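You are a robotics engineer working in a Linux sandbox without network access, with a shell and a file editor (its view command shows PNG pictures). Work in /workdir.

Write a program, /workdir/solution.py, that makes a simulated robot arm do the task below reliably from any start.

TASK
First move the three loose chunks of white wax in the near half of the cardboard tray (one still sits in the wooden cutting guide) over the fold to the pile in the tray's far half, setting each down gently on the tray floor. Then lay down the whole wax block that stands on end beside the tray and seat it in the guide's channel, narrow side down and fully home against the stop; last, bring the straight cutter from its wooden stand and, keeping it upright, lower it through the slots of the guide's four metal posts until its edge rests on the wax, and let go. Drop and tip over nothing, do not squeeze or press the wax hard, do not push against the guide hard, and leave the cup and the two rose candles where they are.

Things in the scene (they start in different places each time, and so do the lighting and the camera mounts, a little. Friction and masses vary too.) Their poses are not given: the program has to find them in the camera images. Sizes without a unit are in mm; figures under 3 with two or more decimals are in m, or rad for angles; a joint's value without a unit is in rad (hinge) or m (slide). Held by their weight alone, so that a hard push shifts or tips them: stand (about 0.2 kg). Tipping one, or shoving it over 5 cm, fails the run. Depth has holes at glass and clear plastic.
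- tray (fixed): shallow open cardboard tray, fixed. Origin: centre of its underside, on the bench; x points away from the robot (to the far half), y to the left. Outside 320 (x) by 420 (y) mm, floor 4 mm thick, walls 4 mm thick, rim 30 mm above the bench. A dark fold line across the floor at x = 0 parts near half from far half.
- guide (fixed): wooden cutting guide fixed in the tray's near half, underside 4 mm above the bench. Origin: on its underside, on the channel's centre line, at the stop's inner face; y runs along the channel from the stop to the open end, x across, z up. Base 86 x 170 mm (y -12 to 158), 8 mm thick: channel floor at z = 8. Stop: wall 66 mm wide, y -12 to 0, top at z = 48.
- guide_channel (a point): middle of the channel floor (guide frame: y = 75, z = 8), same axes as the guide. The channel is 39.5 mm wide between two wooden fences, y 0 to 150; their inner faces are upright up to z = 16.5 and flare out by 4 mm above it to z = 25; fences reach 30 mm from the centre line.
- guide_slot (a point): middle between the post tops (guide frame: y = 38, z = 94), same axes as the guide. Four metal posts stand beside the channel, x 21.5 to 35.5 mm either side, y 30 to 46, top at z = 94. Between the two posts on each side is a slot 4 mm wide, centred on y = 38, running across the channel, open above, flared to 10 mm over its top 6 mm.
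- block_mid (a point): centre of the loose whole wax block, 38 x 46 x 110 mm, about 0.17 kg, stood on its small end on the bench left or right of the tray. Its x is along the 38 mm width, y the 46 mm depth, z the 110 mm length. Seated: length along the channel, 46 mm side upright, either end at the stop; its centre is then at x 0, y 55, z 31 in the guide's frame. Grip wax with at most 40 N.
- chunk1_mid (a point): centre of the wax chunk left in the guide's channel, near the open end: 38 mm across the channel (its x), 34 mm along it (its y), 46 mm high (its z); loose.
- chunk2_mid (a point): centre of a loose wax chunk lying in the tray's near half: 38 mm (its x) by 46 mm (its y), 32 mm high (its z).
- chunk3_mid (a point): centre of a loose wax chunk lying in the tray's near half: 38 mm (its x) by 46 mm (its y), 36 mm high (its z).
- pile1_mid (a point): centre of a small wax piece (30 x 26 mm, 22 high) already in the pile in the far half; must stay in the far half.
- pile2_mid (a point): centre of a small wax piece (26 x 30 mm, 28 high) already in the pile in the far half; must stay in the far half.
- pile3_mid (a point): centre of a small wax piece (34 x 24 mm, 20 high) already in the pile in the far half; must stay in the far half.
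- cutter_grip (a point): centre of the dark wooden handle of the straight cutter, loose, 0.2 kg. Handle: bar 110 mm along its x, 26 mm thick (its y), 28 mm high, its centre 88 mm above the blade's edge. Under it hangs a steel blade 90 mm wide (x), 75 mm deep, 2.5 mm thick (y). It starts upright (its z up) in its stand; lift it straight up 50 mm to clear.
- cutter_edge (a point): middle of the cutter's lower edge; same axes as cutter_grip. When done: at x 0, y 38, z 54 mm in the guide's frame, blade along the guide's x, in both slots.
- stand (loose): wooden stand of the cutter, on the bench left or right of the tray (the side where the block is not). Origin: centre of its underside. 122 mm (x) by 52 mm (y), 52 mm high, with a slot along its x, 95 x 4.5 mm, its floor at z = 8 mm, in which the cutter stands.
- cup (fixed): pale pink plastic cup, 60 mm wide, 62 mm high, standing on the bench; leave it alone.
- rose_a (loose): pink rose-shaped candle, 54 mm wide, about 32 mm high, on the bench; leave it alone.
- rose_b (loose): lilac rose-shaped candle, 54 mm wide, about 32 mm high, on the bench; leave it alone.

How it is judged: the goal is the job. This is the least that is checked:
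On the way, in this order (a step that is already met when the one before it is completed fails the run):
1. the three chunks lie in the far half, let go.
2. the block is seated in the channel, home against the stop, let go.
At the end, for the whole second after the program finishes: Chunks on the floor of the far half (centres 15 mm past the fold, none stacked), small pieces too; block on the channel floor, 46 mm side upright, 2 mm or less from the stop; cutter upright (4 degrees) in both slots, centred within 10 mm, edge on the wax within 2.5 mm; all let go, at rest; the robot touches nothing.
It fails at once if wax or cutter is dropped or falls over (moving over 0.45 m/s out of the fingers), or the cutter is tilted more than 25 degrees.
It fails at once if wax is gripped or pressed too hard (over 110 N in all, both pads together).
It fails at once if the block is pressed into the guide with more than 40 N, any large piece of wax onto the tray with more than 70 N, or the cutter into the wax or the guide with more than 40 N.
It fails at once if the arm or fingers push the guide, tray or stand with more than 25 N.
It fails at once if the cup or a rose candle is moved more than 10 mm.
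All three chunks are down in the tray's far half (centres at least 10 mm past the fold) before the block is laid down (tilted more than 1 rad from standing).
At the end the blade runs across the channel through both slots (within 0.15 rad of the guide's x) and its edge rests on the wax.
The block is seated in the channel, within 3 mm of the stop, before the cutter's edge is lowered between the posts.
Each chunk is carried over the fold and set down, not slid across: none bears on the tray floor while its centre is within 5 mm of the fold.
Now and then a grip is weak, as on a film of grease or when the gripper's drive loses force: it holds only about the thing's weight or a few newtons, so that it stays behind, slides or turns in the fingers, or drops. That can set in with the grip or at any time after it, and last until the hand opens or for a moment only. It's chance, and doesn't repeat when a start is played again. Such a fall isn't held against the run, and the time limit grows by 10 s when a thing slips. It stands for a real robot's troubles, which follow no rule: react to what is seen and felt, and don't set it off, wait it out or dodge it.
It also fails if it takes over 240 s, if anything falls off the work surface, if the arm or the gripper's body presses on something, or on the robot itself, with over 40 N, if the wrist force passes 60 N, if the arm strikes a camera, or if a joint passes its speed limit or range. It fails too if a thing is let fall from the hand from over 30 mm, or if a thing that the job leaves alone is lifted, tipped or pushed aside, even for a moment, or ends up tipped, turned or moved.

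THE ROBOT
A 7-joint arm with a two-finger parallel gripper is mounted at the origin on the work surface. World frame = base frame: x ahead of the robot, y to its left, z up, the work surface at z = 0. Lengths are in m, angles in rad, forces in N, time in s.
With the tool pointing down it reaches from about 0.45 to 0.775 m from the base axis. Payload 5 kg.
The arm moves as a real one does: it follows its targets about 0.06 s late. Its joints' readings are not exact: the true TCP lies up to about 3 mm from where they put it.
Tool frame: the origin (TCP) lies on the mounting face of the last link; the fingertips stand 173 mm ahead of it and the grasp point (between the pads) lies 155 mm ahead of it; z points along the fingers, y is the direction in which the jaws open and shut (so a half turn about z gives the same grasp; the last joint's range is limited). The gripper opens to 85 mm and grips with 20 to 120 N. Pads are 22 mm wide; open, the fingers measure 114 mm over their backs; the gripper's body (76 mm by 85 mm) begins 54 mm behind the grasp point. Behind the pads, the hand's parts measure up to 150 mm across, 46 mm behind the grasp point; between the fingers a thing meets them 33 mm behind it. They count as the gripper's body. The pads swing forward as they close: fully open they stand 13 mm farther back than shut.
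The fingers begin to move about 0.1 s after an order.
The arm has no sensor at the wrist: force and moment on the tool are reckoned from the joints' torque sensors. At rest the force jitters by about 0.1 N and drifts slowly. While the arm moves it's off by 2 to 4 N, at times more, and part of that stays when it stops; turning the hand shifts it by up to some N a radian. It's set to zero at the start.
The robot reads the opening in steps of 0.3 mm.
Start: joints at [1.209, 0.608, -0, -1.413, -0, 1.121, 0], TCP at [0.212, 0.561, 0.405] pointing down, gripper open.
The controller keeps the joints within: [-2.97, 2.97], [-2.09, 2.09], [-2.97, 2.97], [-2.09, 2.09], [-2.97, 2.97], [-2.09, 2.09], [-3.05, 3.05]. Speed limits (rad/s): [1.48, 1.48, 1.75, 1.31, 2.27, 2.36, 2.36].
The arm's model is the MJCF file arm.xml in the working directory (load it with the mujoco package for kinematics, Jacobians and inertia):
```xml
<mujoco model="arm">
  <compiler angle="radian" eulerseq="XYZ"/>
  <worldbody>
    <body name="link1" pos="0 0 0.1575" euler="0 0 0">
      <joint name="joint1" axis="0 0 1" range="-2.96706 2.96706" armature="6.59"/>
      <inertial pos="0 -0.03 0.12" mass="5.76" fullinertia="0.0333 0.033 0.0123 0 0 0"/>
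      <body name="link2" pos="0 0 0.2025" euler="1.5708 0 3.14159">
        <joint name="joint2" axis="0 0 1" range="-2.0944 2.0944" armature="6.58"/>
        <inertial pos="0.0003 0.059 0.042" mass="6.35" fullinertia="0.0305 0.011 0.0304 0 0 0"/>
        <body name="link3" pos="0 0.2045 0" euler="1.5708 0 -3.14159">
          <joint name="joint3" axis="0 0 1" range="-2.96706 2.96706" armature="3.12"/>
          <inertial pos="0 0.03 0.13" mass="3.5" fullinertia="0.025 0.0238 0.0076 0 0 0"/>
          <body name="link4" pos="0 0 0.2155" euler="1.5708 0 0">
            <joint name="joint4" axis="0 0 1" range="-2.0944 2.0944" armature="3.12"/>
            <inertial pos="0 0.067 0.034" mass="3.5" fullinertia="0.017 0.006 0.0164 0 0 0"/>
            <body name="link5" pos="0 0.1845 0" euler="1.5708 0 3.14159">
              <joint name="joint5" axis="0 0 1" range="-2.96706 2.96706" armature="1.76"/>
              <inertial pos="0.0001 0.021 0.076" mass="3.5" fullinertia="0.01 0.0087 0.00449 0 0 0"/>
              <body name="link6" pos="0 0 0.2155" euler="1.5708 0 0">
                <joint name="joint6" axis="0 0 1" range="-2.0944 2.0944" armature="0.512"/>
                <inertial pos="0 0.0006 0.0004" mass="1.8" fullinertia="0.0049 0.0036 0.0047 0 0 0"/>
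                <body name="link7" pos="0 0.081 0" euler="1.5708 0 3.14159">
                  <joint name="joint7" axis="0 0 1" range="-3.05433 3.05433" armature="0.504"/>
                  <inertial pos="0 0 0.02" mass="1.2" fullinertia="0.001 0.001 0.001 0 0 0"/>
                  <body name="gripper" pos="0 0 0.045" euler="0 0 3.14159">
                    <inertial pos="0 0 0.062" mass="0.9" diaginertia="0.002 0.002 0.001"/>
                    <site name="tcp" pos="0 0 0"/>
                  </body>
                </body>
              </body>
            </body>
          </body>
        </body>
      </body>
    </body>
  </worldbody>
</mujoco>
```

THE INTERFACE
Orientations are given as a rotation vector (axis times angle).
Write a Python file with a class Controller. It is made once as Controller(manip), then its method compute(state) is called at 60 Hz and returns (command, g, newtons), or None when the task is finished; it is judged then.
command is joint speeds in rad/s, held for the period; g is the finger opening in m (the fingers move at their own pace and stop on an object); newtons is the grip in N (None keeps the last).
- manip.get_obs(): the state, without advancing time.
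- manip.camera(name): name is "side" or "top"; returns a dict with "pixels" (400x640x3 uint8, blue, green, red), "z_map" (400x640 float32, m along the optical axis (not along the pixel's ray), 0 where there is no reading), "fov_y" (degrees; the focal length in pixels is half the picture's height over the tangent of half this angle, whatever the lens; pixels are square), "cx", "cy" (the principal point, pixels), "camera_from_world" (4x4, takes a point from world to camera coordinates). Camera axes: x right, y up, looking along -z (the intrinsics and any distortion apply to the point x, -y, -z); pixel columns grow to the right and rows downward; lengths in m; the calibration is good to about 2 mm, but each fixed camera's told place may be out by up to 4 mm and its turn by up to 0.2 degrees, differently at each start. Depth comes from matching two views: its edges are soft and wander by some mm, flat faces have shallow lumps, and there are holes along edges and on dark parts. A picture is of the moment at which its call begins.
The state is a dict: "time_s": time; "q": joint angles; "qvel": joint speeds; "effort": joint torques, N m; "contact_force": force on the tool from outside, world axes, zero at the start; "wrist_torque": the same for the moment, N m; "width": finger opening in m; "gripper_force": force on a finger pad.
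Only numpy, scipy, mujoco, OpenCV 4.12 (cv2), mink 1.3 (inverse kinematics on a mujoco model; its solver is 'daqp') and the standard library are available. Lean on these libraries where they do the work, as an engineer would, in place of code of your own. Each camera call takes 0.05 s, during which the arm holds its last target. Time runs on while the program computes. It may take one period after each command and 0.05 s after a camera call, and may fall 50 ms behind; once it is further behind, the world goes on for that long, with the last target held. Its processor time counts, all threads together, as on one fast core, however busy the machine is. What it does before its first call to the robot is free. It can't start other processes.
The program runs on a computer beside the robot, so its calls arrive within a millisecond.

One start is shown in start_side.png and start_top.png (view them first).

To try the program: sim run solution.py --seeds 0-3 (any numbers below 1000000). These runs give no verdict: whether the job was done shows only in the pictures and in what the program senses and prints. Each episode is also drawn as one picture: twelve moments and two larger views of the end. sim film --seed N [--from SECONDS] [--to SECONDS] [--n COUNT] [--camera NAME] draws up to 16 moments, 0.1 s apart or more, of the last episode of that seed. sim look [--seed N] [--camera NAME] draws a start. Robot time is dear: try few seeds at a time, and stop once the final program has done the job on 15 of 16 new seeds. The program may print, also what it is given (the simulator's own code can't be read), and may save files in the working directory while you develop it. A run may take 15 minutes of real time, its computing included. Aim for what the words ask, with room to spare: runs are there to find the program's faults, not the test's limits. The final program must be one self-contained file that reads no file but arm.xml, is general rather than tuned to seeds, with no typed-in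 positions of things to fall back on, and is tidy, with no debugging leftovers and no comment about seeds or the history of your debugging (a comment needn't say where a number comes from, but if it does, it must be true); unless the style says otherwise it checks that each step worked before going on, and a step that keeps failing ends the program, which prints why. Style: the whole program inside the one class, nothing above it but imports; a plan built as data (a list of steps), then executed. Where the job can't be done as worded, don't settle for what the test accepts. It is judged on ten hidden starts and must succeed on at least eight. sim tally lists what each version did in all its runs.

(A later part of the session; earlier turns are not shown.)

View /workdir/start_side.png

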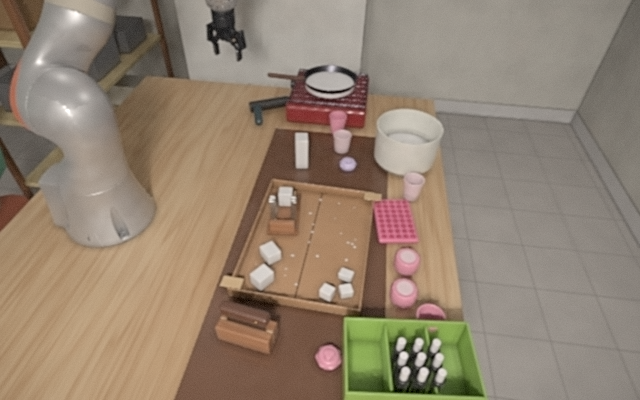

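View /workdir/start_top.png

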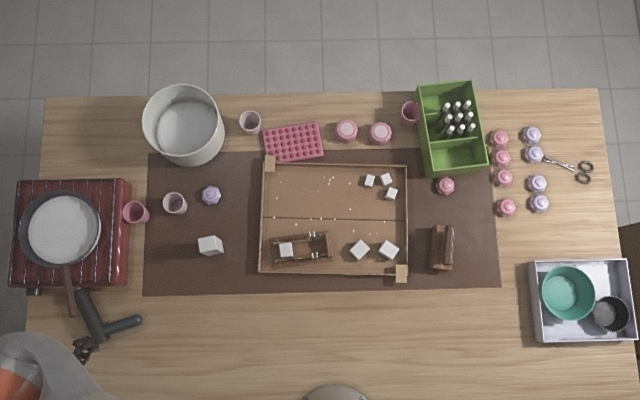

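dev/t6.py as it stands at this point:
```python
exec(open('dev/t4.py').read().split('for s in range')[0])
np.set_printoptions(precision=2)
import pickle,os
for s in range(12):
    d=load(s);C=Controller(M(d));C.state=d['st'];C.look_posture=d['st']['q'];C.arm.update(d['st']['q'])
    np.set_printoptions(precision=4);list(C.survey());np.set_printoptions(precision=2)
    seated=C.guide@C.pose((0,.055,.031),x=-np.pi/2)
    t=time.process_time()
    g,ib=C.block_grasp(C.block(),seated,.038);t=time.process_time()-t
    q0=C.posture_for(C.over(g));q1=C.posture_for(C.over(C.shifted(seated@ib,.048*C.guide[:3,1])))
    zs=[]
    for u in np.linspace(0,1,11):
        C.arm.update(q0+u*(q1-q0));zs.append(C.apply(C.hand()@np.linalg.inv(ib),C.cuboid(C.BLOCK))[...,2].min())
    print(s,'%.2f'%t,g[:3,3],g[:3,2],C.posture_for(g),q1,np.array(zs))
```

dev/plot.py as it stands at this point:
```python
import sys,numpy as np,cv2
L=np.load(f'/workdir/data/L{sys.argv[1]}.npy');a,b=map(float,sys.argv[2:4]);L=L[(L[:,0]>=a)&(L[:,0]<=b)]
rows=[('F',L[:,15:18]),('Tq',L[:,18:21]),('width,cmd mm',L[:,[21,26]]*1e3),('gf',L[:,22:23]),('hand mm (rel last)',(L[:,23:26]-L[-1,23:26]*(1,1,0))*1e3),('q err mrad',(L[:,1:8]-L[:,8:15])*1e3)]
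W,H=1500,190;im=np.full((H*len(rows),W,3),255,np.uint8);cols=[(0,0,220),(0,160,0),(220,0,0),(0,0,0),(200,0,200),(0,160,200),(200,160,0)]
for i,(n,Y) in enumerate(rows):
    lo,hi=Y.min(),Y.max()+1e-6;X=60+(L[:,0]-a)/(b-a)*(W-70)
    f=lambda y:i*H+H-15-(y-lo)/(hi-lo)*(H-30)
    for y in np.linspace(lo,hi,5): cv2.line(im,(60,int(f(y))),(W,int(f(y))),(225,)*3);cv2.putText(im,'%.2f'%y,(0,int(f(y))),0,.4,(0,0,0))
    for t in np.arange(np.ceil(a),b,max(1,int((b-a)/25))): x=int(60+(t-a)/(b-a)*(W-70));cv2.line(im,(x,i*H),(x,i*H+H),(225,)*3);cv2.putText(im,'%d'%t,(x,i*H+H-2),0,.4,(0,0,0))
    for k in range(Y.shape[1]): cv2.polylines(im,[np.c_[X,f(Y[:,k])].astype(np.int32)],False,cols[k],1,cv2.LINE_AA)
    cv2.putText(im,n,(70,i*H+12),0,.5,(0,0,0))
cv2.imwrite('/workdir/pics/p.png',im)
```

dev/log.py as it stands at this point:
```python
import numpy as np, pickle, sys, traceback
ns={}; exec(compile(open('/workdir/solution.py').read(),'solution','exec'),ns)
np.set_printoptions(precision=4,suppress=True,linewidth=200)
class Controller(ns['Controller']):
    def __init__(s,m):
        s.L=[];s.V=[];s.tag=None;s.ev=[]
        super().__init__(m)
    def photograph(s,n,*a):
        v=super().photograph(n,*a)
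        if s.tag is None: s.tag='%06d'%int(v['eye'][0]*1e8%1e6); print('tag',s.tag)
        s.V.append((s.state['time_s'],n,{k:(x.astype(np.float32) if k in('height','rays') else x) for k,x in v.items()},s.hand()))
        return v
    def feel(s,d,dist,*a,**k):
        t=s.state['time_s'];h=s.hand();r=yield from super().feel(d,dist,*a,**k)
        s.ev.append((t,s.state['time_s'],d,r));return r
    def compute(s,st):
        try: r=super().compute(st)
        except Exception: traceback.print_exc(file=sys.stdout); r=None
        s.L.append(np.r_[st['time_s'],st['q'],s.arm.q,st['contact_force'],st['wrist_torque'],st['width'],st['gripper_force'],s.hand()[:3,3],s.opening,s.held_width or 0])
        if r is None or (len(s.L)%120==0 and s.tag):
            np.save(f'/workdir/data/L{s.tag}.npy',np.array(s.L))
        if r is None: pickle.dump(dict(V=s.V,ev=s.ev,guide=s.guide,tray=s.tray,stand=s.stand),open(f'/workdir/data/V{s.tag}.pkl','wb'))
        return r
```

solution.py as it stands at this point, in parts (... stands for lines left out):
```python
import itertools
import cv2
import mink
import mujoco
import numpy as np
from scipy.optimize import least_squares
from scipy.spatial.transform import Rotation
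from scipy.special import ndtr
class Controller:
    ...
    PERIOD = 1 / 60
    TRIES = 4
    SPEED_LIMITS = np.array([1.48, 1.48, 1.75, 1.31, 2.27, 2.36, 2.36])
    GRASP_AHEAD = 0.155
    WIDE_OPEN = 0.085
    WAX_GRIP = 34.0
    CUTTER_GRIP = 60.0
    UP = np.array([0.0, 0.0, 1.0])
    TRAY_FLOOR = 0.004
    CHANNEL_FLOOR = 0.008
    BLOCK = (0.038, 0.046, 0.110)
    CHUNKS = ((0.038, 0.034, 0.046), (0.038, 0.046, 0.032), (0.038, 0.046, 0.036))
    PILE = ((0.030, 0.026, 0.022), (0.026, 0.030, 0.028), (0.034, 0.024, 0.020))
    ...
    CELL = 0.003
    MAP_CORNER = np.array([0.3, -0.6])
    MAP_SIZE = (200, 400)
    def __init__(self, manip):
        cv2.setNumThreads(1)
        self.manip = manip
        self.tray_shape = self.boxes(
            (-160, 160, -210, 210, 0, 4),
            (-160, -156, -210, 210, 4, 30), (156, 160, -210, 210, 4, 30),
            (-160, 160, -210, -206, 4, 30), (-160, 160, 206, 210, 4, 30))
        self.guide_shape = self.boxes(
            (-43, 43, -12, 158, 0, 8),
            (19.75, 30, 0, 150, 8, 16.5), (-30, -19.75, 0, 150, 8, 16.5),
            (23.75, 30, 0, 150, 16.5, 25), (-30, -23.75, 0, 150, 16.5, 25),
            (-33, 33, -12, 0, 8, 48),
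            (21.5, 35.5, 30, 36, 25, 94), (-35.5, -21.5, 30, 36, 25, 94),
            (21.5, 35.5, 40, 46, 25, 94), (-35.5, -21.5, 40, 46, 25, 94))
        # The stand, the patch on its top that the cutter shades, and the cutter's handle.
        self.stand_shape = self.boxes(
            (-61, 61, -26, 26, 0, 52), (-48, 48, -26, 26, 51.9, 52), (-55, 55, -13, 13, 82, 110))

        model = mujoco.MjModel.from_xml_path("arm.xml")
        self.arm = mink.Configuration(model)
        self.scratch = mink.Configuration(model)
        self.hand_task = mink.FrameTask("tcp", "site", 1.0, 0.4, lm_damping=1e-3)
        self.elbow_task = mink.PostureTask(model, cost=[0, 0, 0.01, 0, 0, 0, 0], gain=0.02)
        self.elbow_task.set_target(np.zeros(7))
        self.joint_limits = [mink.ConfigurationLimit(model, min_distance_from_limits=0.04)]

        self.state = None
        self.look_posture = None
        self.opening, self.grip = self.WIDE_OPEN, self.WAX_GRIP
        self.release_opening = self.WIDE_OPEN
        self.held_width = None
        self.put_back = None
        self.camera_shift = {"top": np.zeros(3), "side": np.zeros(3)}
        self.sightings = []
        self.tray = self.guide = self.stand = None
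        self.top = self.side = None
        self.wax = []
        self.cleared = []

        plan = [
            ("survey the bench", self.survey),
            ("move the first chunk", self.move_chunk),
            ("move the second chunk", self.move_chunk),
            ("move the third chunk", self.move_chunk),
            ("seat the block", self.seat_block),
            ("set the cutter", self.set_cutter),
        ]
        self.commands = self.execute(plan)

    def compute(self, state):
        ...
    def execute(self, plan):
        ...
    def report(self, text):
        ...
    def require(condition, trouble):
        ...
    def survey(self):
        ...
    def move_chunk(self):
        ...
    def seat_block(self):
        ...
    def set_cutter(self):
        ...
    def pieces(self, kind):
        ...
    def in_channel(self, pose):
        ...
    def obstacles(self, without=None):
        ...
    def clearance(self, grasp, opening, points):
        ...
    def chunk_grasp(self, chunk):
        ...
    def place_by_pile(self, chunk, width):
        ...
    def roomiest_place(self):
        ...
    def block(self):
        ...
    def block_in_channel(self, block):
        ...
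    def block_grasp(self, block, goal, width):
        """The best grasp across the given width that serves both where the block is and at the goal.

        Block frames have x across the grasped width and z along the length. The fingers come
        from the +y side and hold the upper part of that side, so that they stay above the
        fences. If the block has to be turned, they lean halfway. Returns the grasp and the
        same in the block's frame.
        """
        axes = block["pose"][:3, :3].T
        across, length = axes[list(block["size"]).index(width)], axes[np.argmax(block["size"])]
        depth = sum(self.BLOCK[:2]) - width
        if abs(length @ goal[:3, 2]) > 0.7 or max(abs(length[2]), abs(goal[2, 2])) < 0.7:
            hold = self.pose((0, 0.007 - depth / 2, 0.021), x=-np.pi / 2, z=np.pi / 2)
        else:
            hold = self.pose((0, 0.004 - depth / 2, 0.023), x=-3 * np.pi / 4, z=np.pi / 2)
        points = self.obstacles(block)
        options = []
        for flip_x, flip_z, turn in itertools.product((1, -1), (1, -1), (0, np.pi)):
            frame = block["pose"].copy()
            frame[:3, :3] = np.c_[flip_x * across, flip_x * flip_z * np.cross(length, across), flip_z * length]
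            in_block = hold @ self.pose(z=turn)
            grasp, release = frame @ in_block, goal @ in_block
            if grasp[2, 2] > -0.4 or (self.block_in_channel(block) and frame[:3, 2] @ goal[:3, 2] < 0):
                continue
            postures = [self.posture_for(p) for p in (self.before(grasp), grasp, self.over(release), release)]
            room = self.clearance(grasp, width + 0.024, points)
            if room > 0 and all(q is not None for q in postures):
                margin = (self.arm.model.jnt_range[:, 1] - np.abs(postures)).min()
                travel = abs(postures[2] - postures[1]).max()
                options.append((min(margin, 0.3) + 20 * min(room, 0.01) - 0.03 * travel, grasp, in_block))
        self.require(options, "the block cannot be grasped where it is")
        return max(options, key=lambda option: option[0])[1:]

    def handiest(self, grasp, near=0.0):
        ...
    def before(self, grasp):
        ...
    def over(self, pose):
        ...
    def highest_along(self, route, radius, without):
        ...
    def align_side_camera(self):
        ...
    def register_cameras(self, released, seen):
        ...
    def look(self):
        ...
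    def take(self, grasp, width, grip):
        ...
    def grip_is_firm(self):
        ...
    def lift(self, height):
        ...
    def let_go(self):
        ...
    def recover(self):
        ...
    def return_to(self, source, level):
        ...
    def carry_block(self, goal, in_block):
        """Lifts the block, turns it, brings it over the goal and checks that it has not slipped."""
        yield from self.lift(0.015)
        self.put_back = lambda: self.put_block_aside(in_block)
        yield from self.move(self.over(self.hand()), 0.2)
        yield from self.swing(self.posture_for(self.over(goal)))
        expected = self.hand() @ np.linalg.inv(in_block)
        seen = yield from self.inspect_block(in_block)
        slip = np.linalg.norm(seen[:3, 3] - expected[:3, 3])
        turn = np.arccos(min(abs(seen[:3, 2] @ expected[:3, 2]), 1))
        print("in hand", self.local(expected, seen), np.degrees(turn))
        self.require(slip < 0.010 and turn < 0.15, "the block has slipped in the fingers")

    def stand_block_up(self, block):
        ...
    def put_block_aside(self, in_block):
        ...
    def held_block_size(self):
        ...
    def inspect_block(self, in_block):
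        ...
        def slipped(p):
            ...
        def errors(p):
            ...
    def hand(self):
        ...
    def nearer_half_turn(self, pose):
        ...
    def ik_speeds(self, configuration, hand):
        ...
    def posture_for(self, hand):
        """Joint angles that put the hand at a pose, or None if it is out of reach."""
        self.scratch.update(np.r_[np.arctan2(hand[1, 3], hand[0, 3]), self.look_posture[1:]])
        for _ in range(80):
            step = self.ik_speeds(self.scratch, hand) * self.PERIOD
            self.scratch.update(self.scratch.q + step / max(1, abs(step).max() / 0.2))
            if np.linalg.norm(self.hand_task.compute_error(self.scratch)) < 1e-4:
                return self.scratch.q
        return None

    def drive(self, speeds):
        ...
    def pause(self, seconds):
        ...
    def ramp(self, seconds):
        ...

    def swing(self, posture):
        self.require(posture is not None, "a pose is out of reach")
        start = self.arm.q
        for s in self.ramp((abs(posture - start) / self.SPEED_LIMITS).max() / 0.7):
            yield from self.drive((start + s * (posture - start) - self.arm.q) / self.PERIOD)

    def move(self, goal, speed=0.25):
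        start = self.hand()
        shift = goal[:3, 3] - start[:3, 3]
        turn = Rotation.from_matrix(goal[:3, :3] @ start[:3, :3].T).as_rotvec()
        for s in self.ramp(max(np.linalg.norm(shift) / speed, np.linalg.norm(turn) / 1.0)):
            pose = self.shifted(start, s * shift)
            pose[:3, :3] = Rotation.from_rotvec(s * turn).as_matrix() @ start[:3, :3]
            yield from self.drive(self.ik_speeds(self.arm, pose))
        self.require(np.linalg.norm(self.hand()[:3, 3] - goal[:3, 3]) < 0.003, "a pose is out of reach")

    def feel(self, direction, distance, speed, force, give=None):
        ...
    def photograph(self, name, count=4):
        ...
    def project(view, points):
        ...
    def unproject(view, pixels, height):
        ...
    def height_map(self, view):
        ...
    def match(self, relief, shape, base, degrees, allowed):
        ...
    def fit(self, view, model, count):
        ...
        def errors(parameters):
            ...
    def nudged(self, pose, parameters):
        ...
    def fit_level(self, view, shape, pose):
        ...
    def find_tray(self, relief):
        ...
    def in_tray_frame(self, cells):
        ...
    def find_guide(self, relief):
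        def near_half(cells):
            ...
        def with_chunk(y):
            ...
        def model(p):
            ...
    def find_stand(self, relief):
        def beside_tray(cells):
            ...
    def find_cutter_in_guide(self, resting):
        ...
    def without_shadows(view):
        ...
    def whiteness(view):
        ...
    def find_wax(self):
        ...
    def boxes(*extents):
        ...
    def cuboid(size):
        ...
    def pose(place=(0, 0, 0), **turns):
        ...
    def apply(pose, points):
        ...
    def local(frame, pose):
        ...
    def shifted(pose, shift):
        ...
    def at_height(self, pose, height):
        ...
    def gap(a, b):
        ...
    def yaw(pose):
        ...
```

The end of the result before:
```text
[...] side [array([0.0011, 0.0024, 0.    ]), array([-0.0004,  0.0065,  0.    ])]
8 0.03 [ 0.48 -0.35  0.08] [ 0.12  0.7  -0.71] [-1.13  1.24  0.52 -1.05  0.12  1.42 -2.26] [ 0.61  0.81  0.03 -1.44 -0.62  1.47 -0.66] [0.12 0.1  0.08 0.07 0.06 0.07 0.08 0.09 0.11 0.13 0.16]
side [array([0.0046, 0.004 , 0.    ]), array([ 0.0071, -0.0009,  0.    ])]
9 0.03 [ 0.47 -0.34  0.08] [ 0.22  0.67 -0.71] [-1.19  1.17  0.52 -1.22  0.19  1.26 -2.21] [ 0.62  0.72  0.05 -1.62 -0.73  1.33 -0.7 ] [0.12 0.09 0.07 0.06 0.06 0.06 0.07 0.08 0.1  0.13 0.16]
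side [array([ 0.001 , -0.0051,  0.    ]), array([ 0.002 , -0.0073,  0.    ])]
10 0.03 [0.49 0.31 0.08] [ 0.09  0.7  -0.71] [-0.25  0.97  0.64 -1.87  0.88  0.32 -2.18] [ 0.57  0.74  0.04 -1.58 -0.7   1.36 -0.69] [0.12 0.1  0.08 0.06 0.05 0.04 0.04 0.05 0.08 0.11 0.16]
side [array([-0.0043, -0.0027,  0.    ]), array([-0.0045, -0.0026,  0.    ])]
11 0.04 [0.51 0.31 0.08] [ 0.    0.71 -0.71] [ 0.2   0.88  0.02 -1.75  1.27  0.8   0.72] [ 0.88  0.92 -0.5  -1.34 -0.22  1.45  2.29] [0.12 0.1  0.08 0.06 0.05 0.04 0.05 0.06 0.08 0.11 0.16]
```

```bash
cd /workdir; cat > dev/ed.py <<'E'
s=open('/workdir/solution.py').read()
def rep(a,b):
    global s
    assert s.count(a)==1,(a,s.count(a)); s=s.replace(a,b)
def sec(a,b,t):
    global s
    i=s.index(a);j=s.index(b,i); s=s[:i]+t+s[j:]
def save(): open('/workdir/solution.py','w').write(s)
E
python - <<'E'
exec(open('dev/ed.py').read())
rep("gain=0.02)","gain=0.2)")
rep('''            if np.linalg.norm(self.hand_task.compute_error(self.scratch)) < 1e-4:
                return self.scratch.q
        return None
''','''            if abs(step).max() < 1e-3:
                break
        return self.scratch.q if np.linalg.norm(self.hand_task.compute_error(self.scratch)) < 1e-3 else None
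''')
rep("        yield from self.swing(self.posture_for(self.over(goal)))\n","        yield from self.sweep(self.over(goal))\n")
rep('''    def move(self, goal''','''    def sweep(self, goal):
        """Moves the grasp point in a straight line while the hand turns the way the joints allow."""
        first, last, start = self.arm.q, self.posture_for(goal), self.hand()[:3, 3]
        self.require(last is not None, "a pose is out of reach")
        for s in self.ramp((abs(last - first) / self.SPEED_LIMITS).max() / 0.55):
            self.scratch.update(first + s * (last - first))
            pose = self.scratch.get_transform_frame_to_world("tcp", "site").as_matrix()
            pose[:3, 3] = start + s * (goal[:3, 3] - start)
            yield from self.drive(self.ik_speeds(self.arm, pose))
        yield from self.move(goal)

    def move(self, goal''')
save()
E
python - <<'E'
s=open('/workdir/dev/t6.py').read()
i=s.index("    for u in");j=s.index("    print(s")
s=s[:i]+"""    C.arm.update(q0);mx=0;n=0
    for v in C.sweep(C.over(C.shifted(seated@ib,.048*C.guide[:3,1]))):
        mx=max(mx,(abs(v)/C.SPEED_LIMITS).max());n+=1;zs.append(C.apply(C.hand()@np.linalg.inv(ib),C.cuboid(C.BLOCK))[...,2].min())
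    zs=[min(zs),mx,n/60]
"""+s[j:]
open('/workdir/dev/t6.py','w').write(s)
s=open('/workdir/dev/log.py').read()
s=s.replace("{k:(x.astype(np.float32) if k in('height','rays') else x) for k,x in v.items()}","{k:(x.astype(np.float16) if k in('height','colour') else x) for k,x in v.items() if k!='rays'}").replace("dict(V=s.V,","dict(V=s.V[-28:],")
open('/workdir/dev/log.py','w').write(s)
E
OMP_NUM_THREADS=1 python dev/t6.py | grep -v side
```

```text
0 0.09 [ 0.51 -0.35  0.08] [ 0.24  0.66 -0.71] [-0.89  1.16 -0.   -1.1   0.67  1.4   0.74] [ 0.62  0.79 -0.   -1.47 -0.63  1.42  2.44] [0.11 0.6  3.03]
1 0.06 [0.49 0.3  0.08] [-0.02  0.71 -0.71] [ 0.2   0.87  0.   -1.78  1.26  0.82  0.69] [ 0.66  0.8  -0.   -1.46 -0.6   1.45  2.47] [0.11 0.52 2.27]
2 0.07 [ 0.49 -0.34  0.08] [ 0.17  0.69 -0.71] [-0.87  1.16 -0.   -1.09  0.61  1.45  0.68] [ 0.55  0.88 -0.   -1.31 -0.55  1.55  2.48] [0.11 0.59 2.9 ]
3 0.09 [ 0.49 -0.35  0.08] [-0.01  0.71 -0.71] [-0.83  1.25  0.   -0.88  0.49  1.64 -2.54] [ 0.56  0.8   0.   -1.47 -0.6   1.46 -0.65] [0.11 0.6  2.83]
4 0.09 [0.51 0.31 0.08] [ 0.02  0.71 -0.71] [ 0.21  0.88  0.   -1.77  1.3   0.79  0.71] [ 0.56  0.86 -0.   -1.34 -0.57  1.53  2.48] [0.11 0.55 2.25]
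5 0.07 [ 0.49 -0.33  0.08] [ 0.13  0.69 -0.71] [-0.87  1.15  0.   -1.1   0.58  1.46 -2.49] [ 0.58  0.87  0.   -1.31 -0.55  1.55 -0.65] [0.11 0.6  2.93]
6 0.05 [ 0.48 -0.34  0.08] [-0.18  0.68 -0.71] [-0.78  1.29  0.   -0.81  0.37  1.75 -2.68] [ 0.58  0.82  0.   -1.43 -0.61  1.46 -0.68] [0.11 0.6  2.77]
7 0.10 [0.5  0.3  0.08] [ 0.11  0.7  -0.71] [ 0.22  0.85  0.   -1.86  1.47  0.72  0.64] [ 0.68  0.78 -0.   -1.51 -0.63  1.41  2.45] [0.11 0.51 2.47]
8 0.06 [ 0.48 -0.35  0.08] [ 0.12  0.7  -0.71] [-0.89  1.18  0.   -1.05  0.56  1.51 -2.5 ] [ 0.63  0.81  0.   -1.44 -0.61  1.46 -0.67] [0.11 0.61 3.07]
9 0.08 [ 0.47 -0.34  0.08] [ 0.22  0.67 -0.71] [-0.91  1.1   0.   -1.22  0.64  1.38 -2.47] [ 0.65  0.72  0.   -1.62 -0.71  1.32 -0.72] [0.11 0.6  3.13]
10 0.08 [0.49 0.31 0.08] [ 0.09  0.7  -0.71] [ 0.24  0.84  0.   -1.87  1.47  0.72  0.63] [ 0.6   0.74 -0.   -1.58 -0.68  1.35  2.43] [0.11 0.49 2.52]
11 0.07 [0.51 0.31 0.08] [ 0.    0.71 -0.71] [ 0.21  0.88  0.   -1.75  1.28  0.8   0.72] [ 0.59  0.86 -0.   -1.34 -0.54  1.55  2.52] [0.11 0.55 2.18]
```

```bash
cd /workdir; sed -i 's/from the +y side and hold/from the -y side and hold/' solution.py; time sim run dev/log.py --seeds 0-1
```

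```text
seed 0: ran (125.92 s, 5.43 s of it while the program computed)
  peaks (forces smoothed over 0.04 s; joint_speed as a share of its limit): {'wrist_N': 21.51, 'joint_speed': 0.71}
  printed:
    tag 121912
    side [array([0.0049, 0.0006, 0.    ]), array([0.0044, 0.0007, 0.    ])]
       0.1 s  survey the bench: done
    shift [-0.0045  0.0002  0.    ] [-0.9986  0.0523  0.0045]
      19.0 s  move the first chunk: done
    shift [-0.0046 -0.0023  0.    ] [-0.0523 -0.9986  0.0026]
      35.8 s  move the second chunk: done
    shift [-0.0046 -0.0027  0.    ] [-0.0523 -0.9986  0.0032]
      52.2 s  move the third chunk: done
    in hand [0.     0.0055 0.0031] 0.11283290552884555
      67.9 s  seat the block: the block did not reach the channel floor
    in hand [0.     0.0025 0.0031] 0.010562948638764183
    stop at [-0.     -0.0008  0.0013]
    block in guide [-0.0005  0.001   0.    ] 89.24446626091165 [0.11  0.038 0.046]
     104.0 s  seat the block: done
     118.9 s  set the cutter: the blade did not enter the slots
     124.6 s  stopping: could not recover, the cutter did not go back
seed 1: ran (123.85 s, 5.85 s of it while the program computed)
  peaks (forces smoothed over 0.04 s; joint_speed as a share of its limit): {'wrist_N': 20.5, 'joint_speed': 0.71}
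  printed:
    tag 618665
    side [array([-0.0055,  0.0135,  0.    ]), array([-0.0044,  0.0123,  0.    ])]
       0.1 s  survey the bench: done
    shift [0.0015 0.0001 0.    ] [-0.9986 -0.0523 -0.0015]
      17.9 s  move the first chunk: done
    shift [ 0.002  -0.0095  0.    ] [ 0.0523 -0.9986  0.0097]
      35.8 s  move the second chunk: done
    shift [ 0.0029 -0.0094  0.    ] [0.9986 0.0523 0.0034]
      50.5 s  move the third chunk: done
    in hand [-0.      0.0079  0.0043] 0.889466130949613
    stop at [0.0002 0.0001 0.0055]
    block in guide [-0.0017  0.0008  0.    ] 89.69652170732051 [0.11  0.038 0.046]
      73.5 s  seat the block: done
      90.6 s  set the cutter: the blade did not enter the slots
    cutter [-0.      0.0003 -0.0001]
    cutter seen [-0.0021  0.0018 -0.0036] 2.1872935911841016
     121.8 s  set the cutter: done
     121.8 s  job finished
seed 0 drawn, picture: /workdir/pics/film_17_0.png
seed 1 drawn, picture: /workdir/pics/film_17_1.png
2 run

real	2m38.317s
user	0m0.050s
sys	0m0.004s
```

```bash
cd /workdir; python dev/plot.py 121912 56 80; cp pics/p.png pics/p1.png; python dev/plot.py 618665 62 120
```

View /workdir/pics/p1.png

View /workdir/pics/p.png

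View /workdir/pics/film_17_1.png

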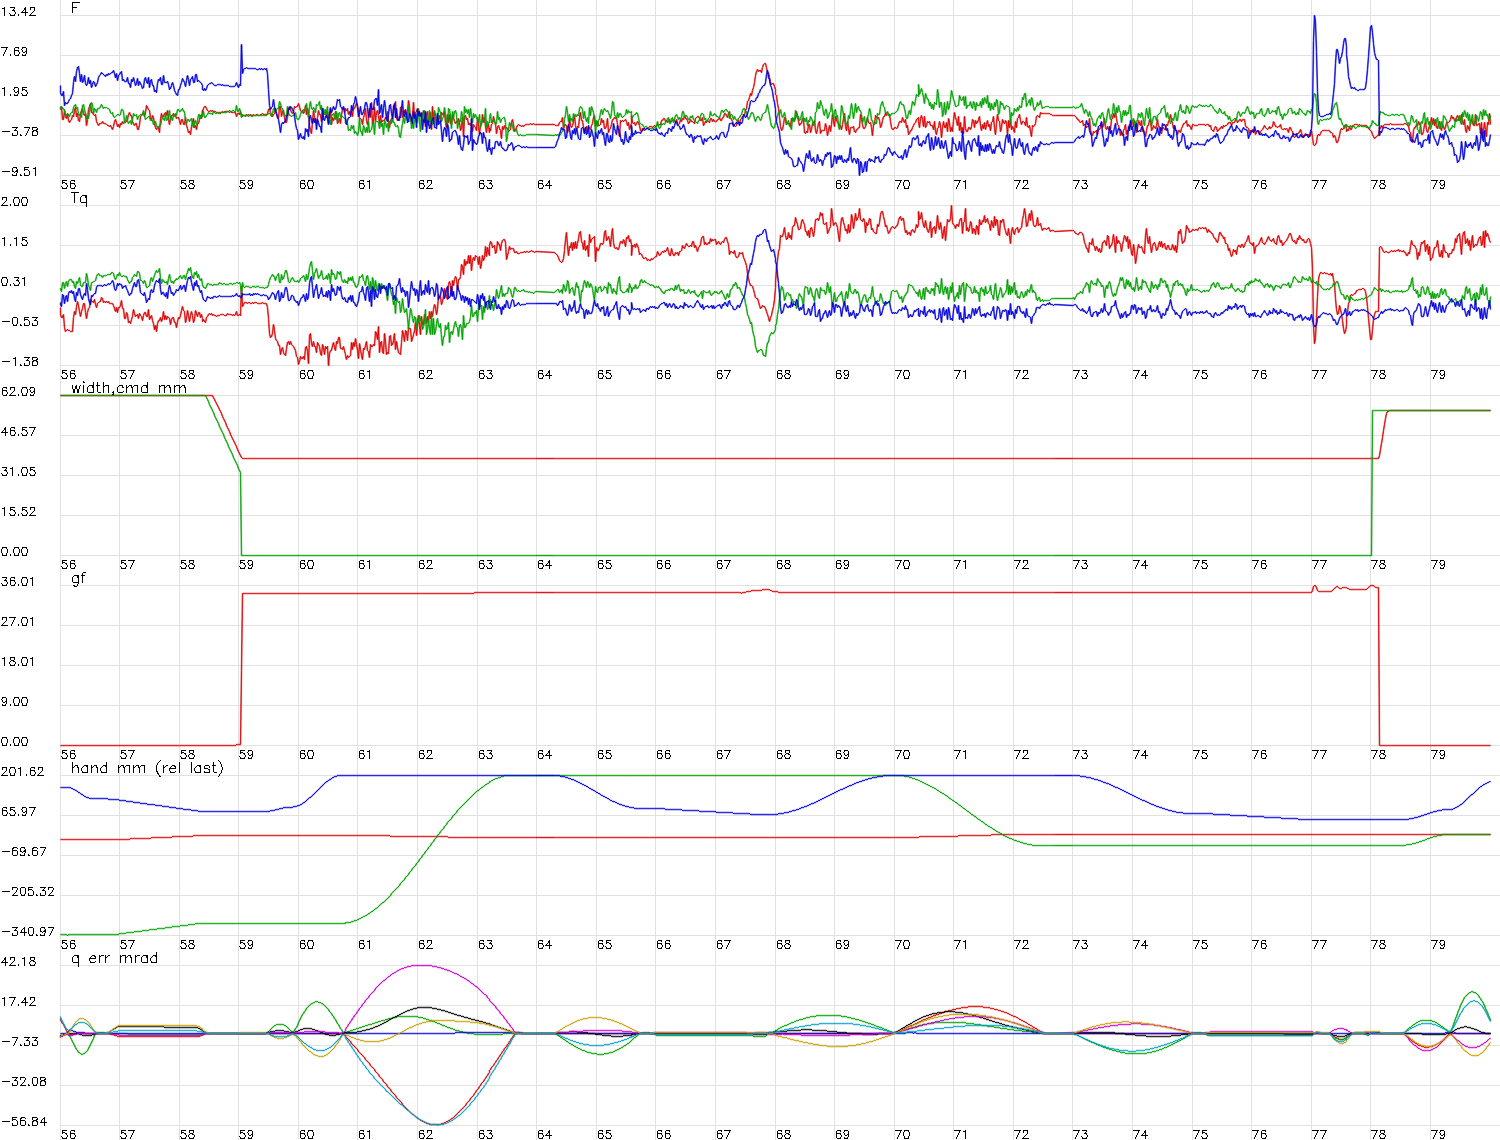

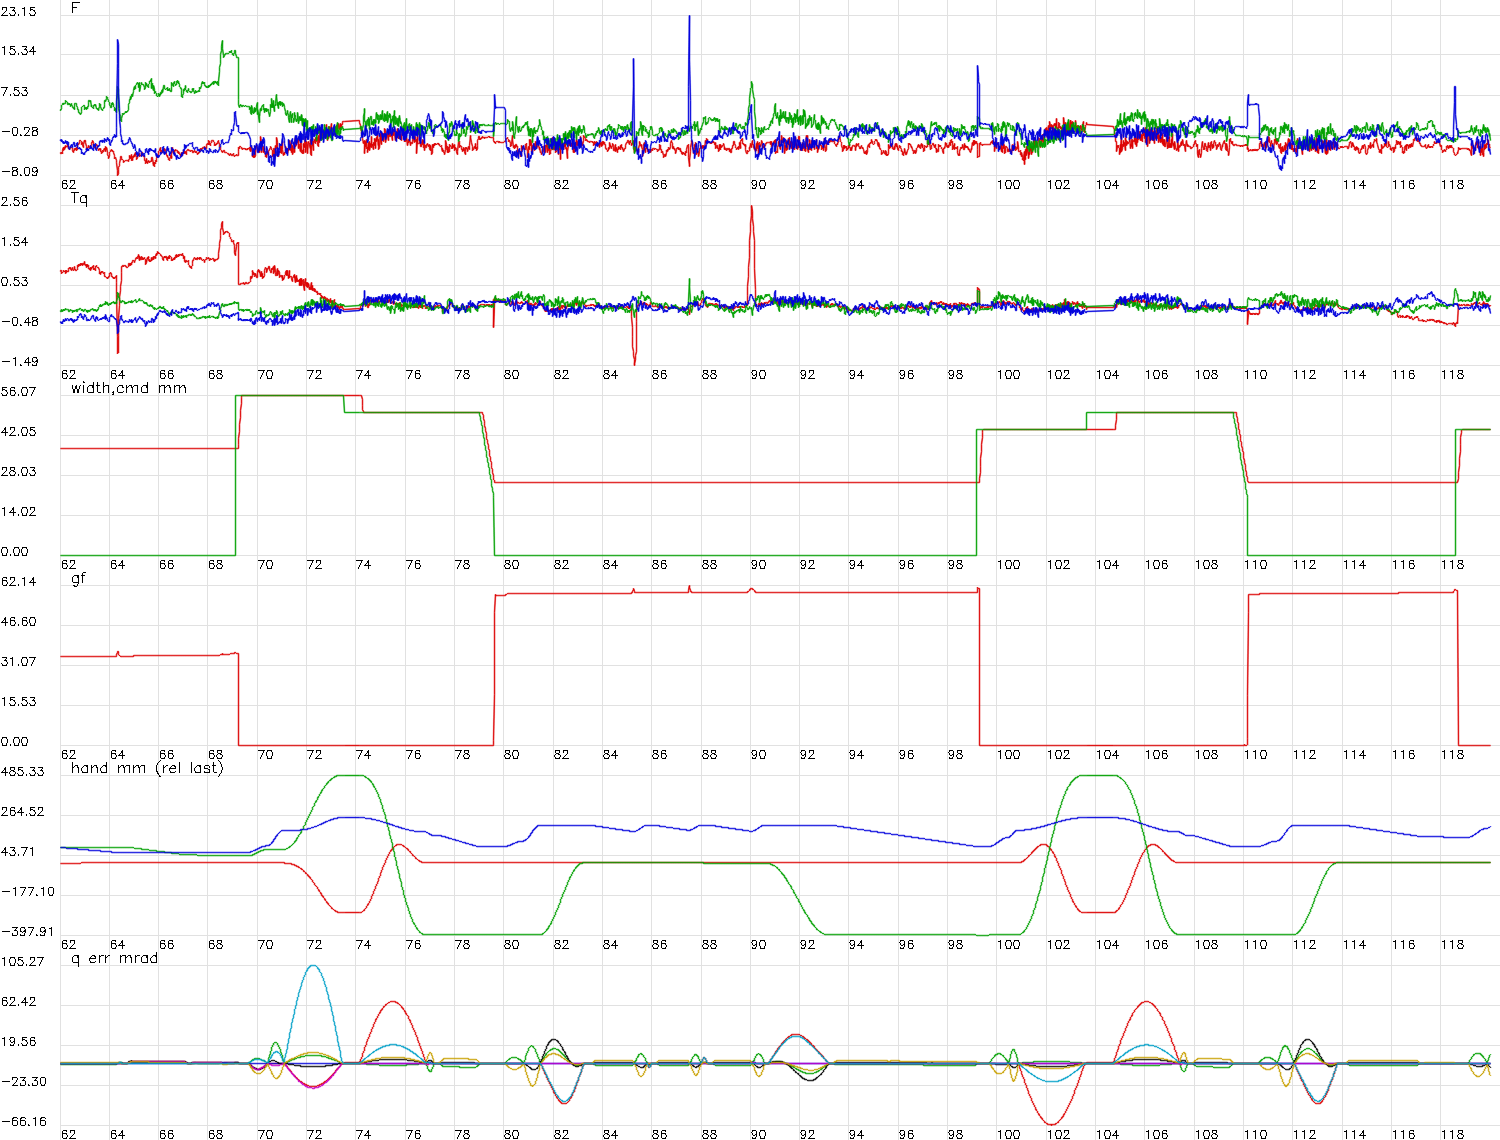

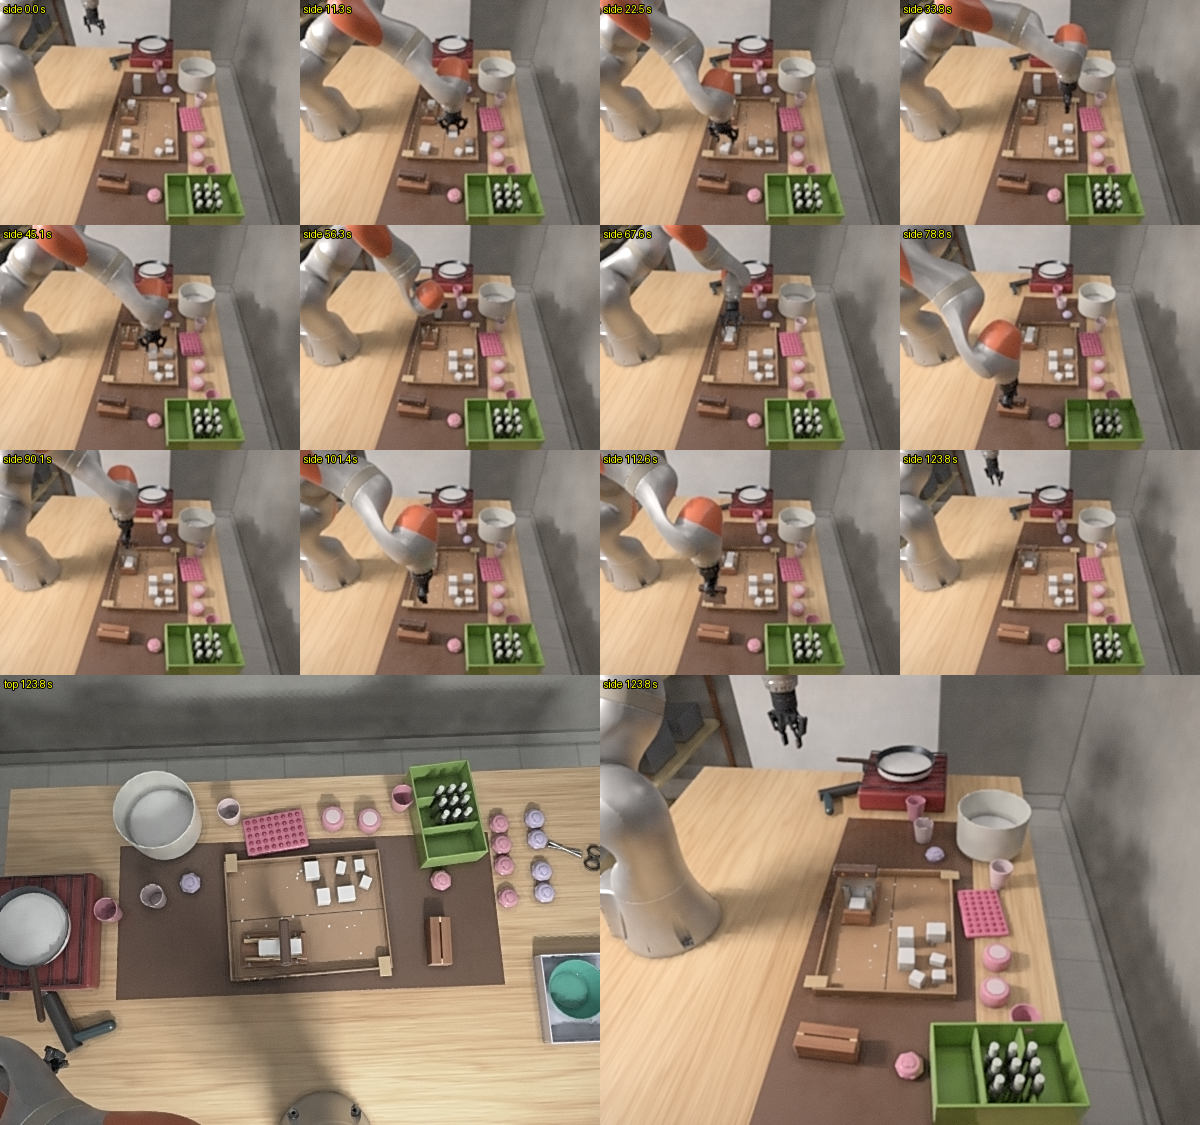

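```bash
cd /workdir; python - <<'E'
import numpy as np,pickle
np.set_printoptions(precision=1,suppress=True,linewidth=200)
for tag,t0,t1 in(('121912',108,126),('618665',82,120)):
    L=np.load(f'data/L{tag}.npy');D=pickle.load(open(f'data/V{tag}.pkl','rb'));G=D['guide']
    for a,b,d,r in D['ev']:
        if t0<a<t1 and r:
            i=np.searchsorted(L[:,0],b);k=np.searchsorted(L[:,0],a+.2);print(tag,b)
            for j in range(i-16,i+6,2): print('   ',((L[j,23:26]-G[:3,3])@G[:3,:3])*1e3-(0,38,83),(L[j,15:18]-L[k,15:18])@G[:3,:3],(L[j,18:21]-L[k,18:21])@G[:3,:3]*10)
E
```

```text
121912 113.5333
    [-0.  -0.  90.8] [ 1.3 -1.1  2. ] [-0.7 -2.6 -0.6]
    [-0.  -0.  90.2] [ 0.8 -1.9  1.7] [-2.3 -1.7 -0.6]
    [-0.  -0.  89.5] [ 0.4 -2.8  2.1] [-3.8 -0.9 -0.6]
    [-0.  -0.  88.8] [ 0.3 -1.4  1.9] [-1.6 -0.9 -0.4]
    [-0.  -0.  88.2] [ 0.6 -1.7  1.6] [-2.2 -1.1 -0.6]
    [-0.  -0.  87.5] [ 0.7 -2.   1.3] [-3.5 -1.2 -0.5]
    [-0.  -0.  86.8] [ 0.2 -2.8  3.7] [-6.3 -0.5  0.2]
    [-0.  -0.  87.5] [ 2.5 -4.2 14.9] [-8.9 -2.   0.3]
    [-0.  -0.  87.9] [ 1.1 -5.   1.4] [-11.4  -2.7   0.5]
    [-0.  -0.  88.6] [ 1.2 -4.7  2.3] [-10.4  -2.4   0.3]
    [-0.  -0.  89.9] [ 1.4 -3.   1.4] [-6.5 -2.5  0.2]
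121912 115.7833
    [-0.   4.  97.2] [-0.8  0.3  1.7] [1.2 0.7 0.6]
    [-0.   4.  96.5] [-0.3  0.3  1.5] [1.1 0.1 0.3]
    [-0.   4.  95.8] [0.3 0.9 1.5] [ 2.3 -0.9  0. ]
    [-0.   4.  95.2] [0.3 1.2 0.5] [ 2.1 -0.8  0.3]
    [-0.   4.  94.5] [0.6 0.5 0.6] [ 1.1 -1.5 -0.3]
    [-0.   4.  93.8] [0.4 0.7 0.8] [ 1.4 -1.1 -0.1]
    [-0.   4.  93.2] [ 1.1 -0.6  0.2] [-1.1 -2.4 -0.4]
    [-0.   4.  93.8] [ 0.9 -1.1 20. ] [-1.7  0.3 -0. ]
    [-0.   4.  94.3] [-0.6 -0.9 14.1] [-1.5  4.   0. ]
    [-0.  4. 95.] [-0.8 -0.7  4.1] [-0.7  2.6  0. ]
    [-0.   4.  96.4] [-0.2 -0.2 -0.6] [-0.6 -0.1  0.1]
121912 118.3667
    [-0.  -4.  90.8] [0.7 0.7 2.3] [ 3.1 -1.4  0. ]
    [-0.  -4.  90.2] [0.8 2.9 4.1] [ 8.7 -2.   0.6]
    [-0.  -4.  89.5] [0.8 3.9 5. ] [12.2 -2.1  0.8]
    [-0.  -3.9 88.8] [-0.2  5.9  5.4] [17.1 -0.6  1.9]
    [-0.  -3.8 88.2] [0.2 7.1 5.9] [20.7 -1.2  1.7]
    [-0.  -3.5 87.5] [0.2 8.7 6.3] [25.  -1.1  1.8]
    [-0.  -3.3 86.8] [0.8 9.2 6.6] [26.5 -2.3  1.6]
    [-0.  -3.3 87.5] [ 1.9  8.7 13.4] [25.6 -2.9  1.7]
    [-0.  -3.3 87.9] [1.3 8.5 5.6] [24.  -3.8  1.1]
    [-0.  -3.3 88.6] [1.1 7.2 0.9] [20.7 -3.   0.8]
    [-0.  -3.3 89.9] [0.6 5.4 0.5] [15.9 -1.7  1.4]
121912 124.6167
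    [  4.5 272.   51.2] [-0.2  4.4  1.7] [8.  0.1 1.4]
    [  4.5 272.   50.5] [-0.7  3.4  1.6] [6.2 0.9 1.1]
    [  4.5 272.   49.8] [-0.4  2.9  1.6] [5.6 0.3 1. ]
    [  4.5 272.   49.2] [-0.2  2.9  2.5] [ 6.  -0.1  0.7]
    [  4.5 272.   48.5] [-0.3  3.   3.3] [ 6.2 -0.1  0.7]
    [  4.5 272.   47.8] [-0.6  2.3  2.2] [4.7 0.6 0.8]
    [  4.5 272.   47.2] [-0.5  1.7  1.8] [3.4 0.6 0.7]
    [  4.5 272.   47.8] [-3.3 -0.3 27.5] [-1.5  7.1  0.7]
    [  4.5 272.   48.2] [-3.4 -0.4 18. ] [-2.5  7.9  0.6]
Traceback (most recent call last):
  File "<stdin>", line 8, in <module>
IndexError: index 7015 is out of bounds for axis 0 with size 7014
```

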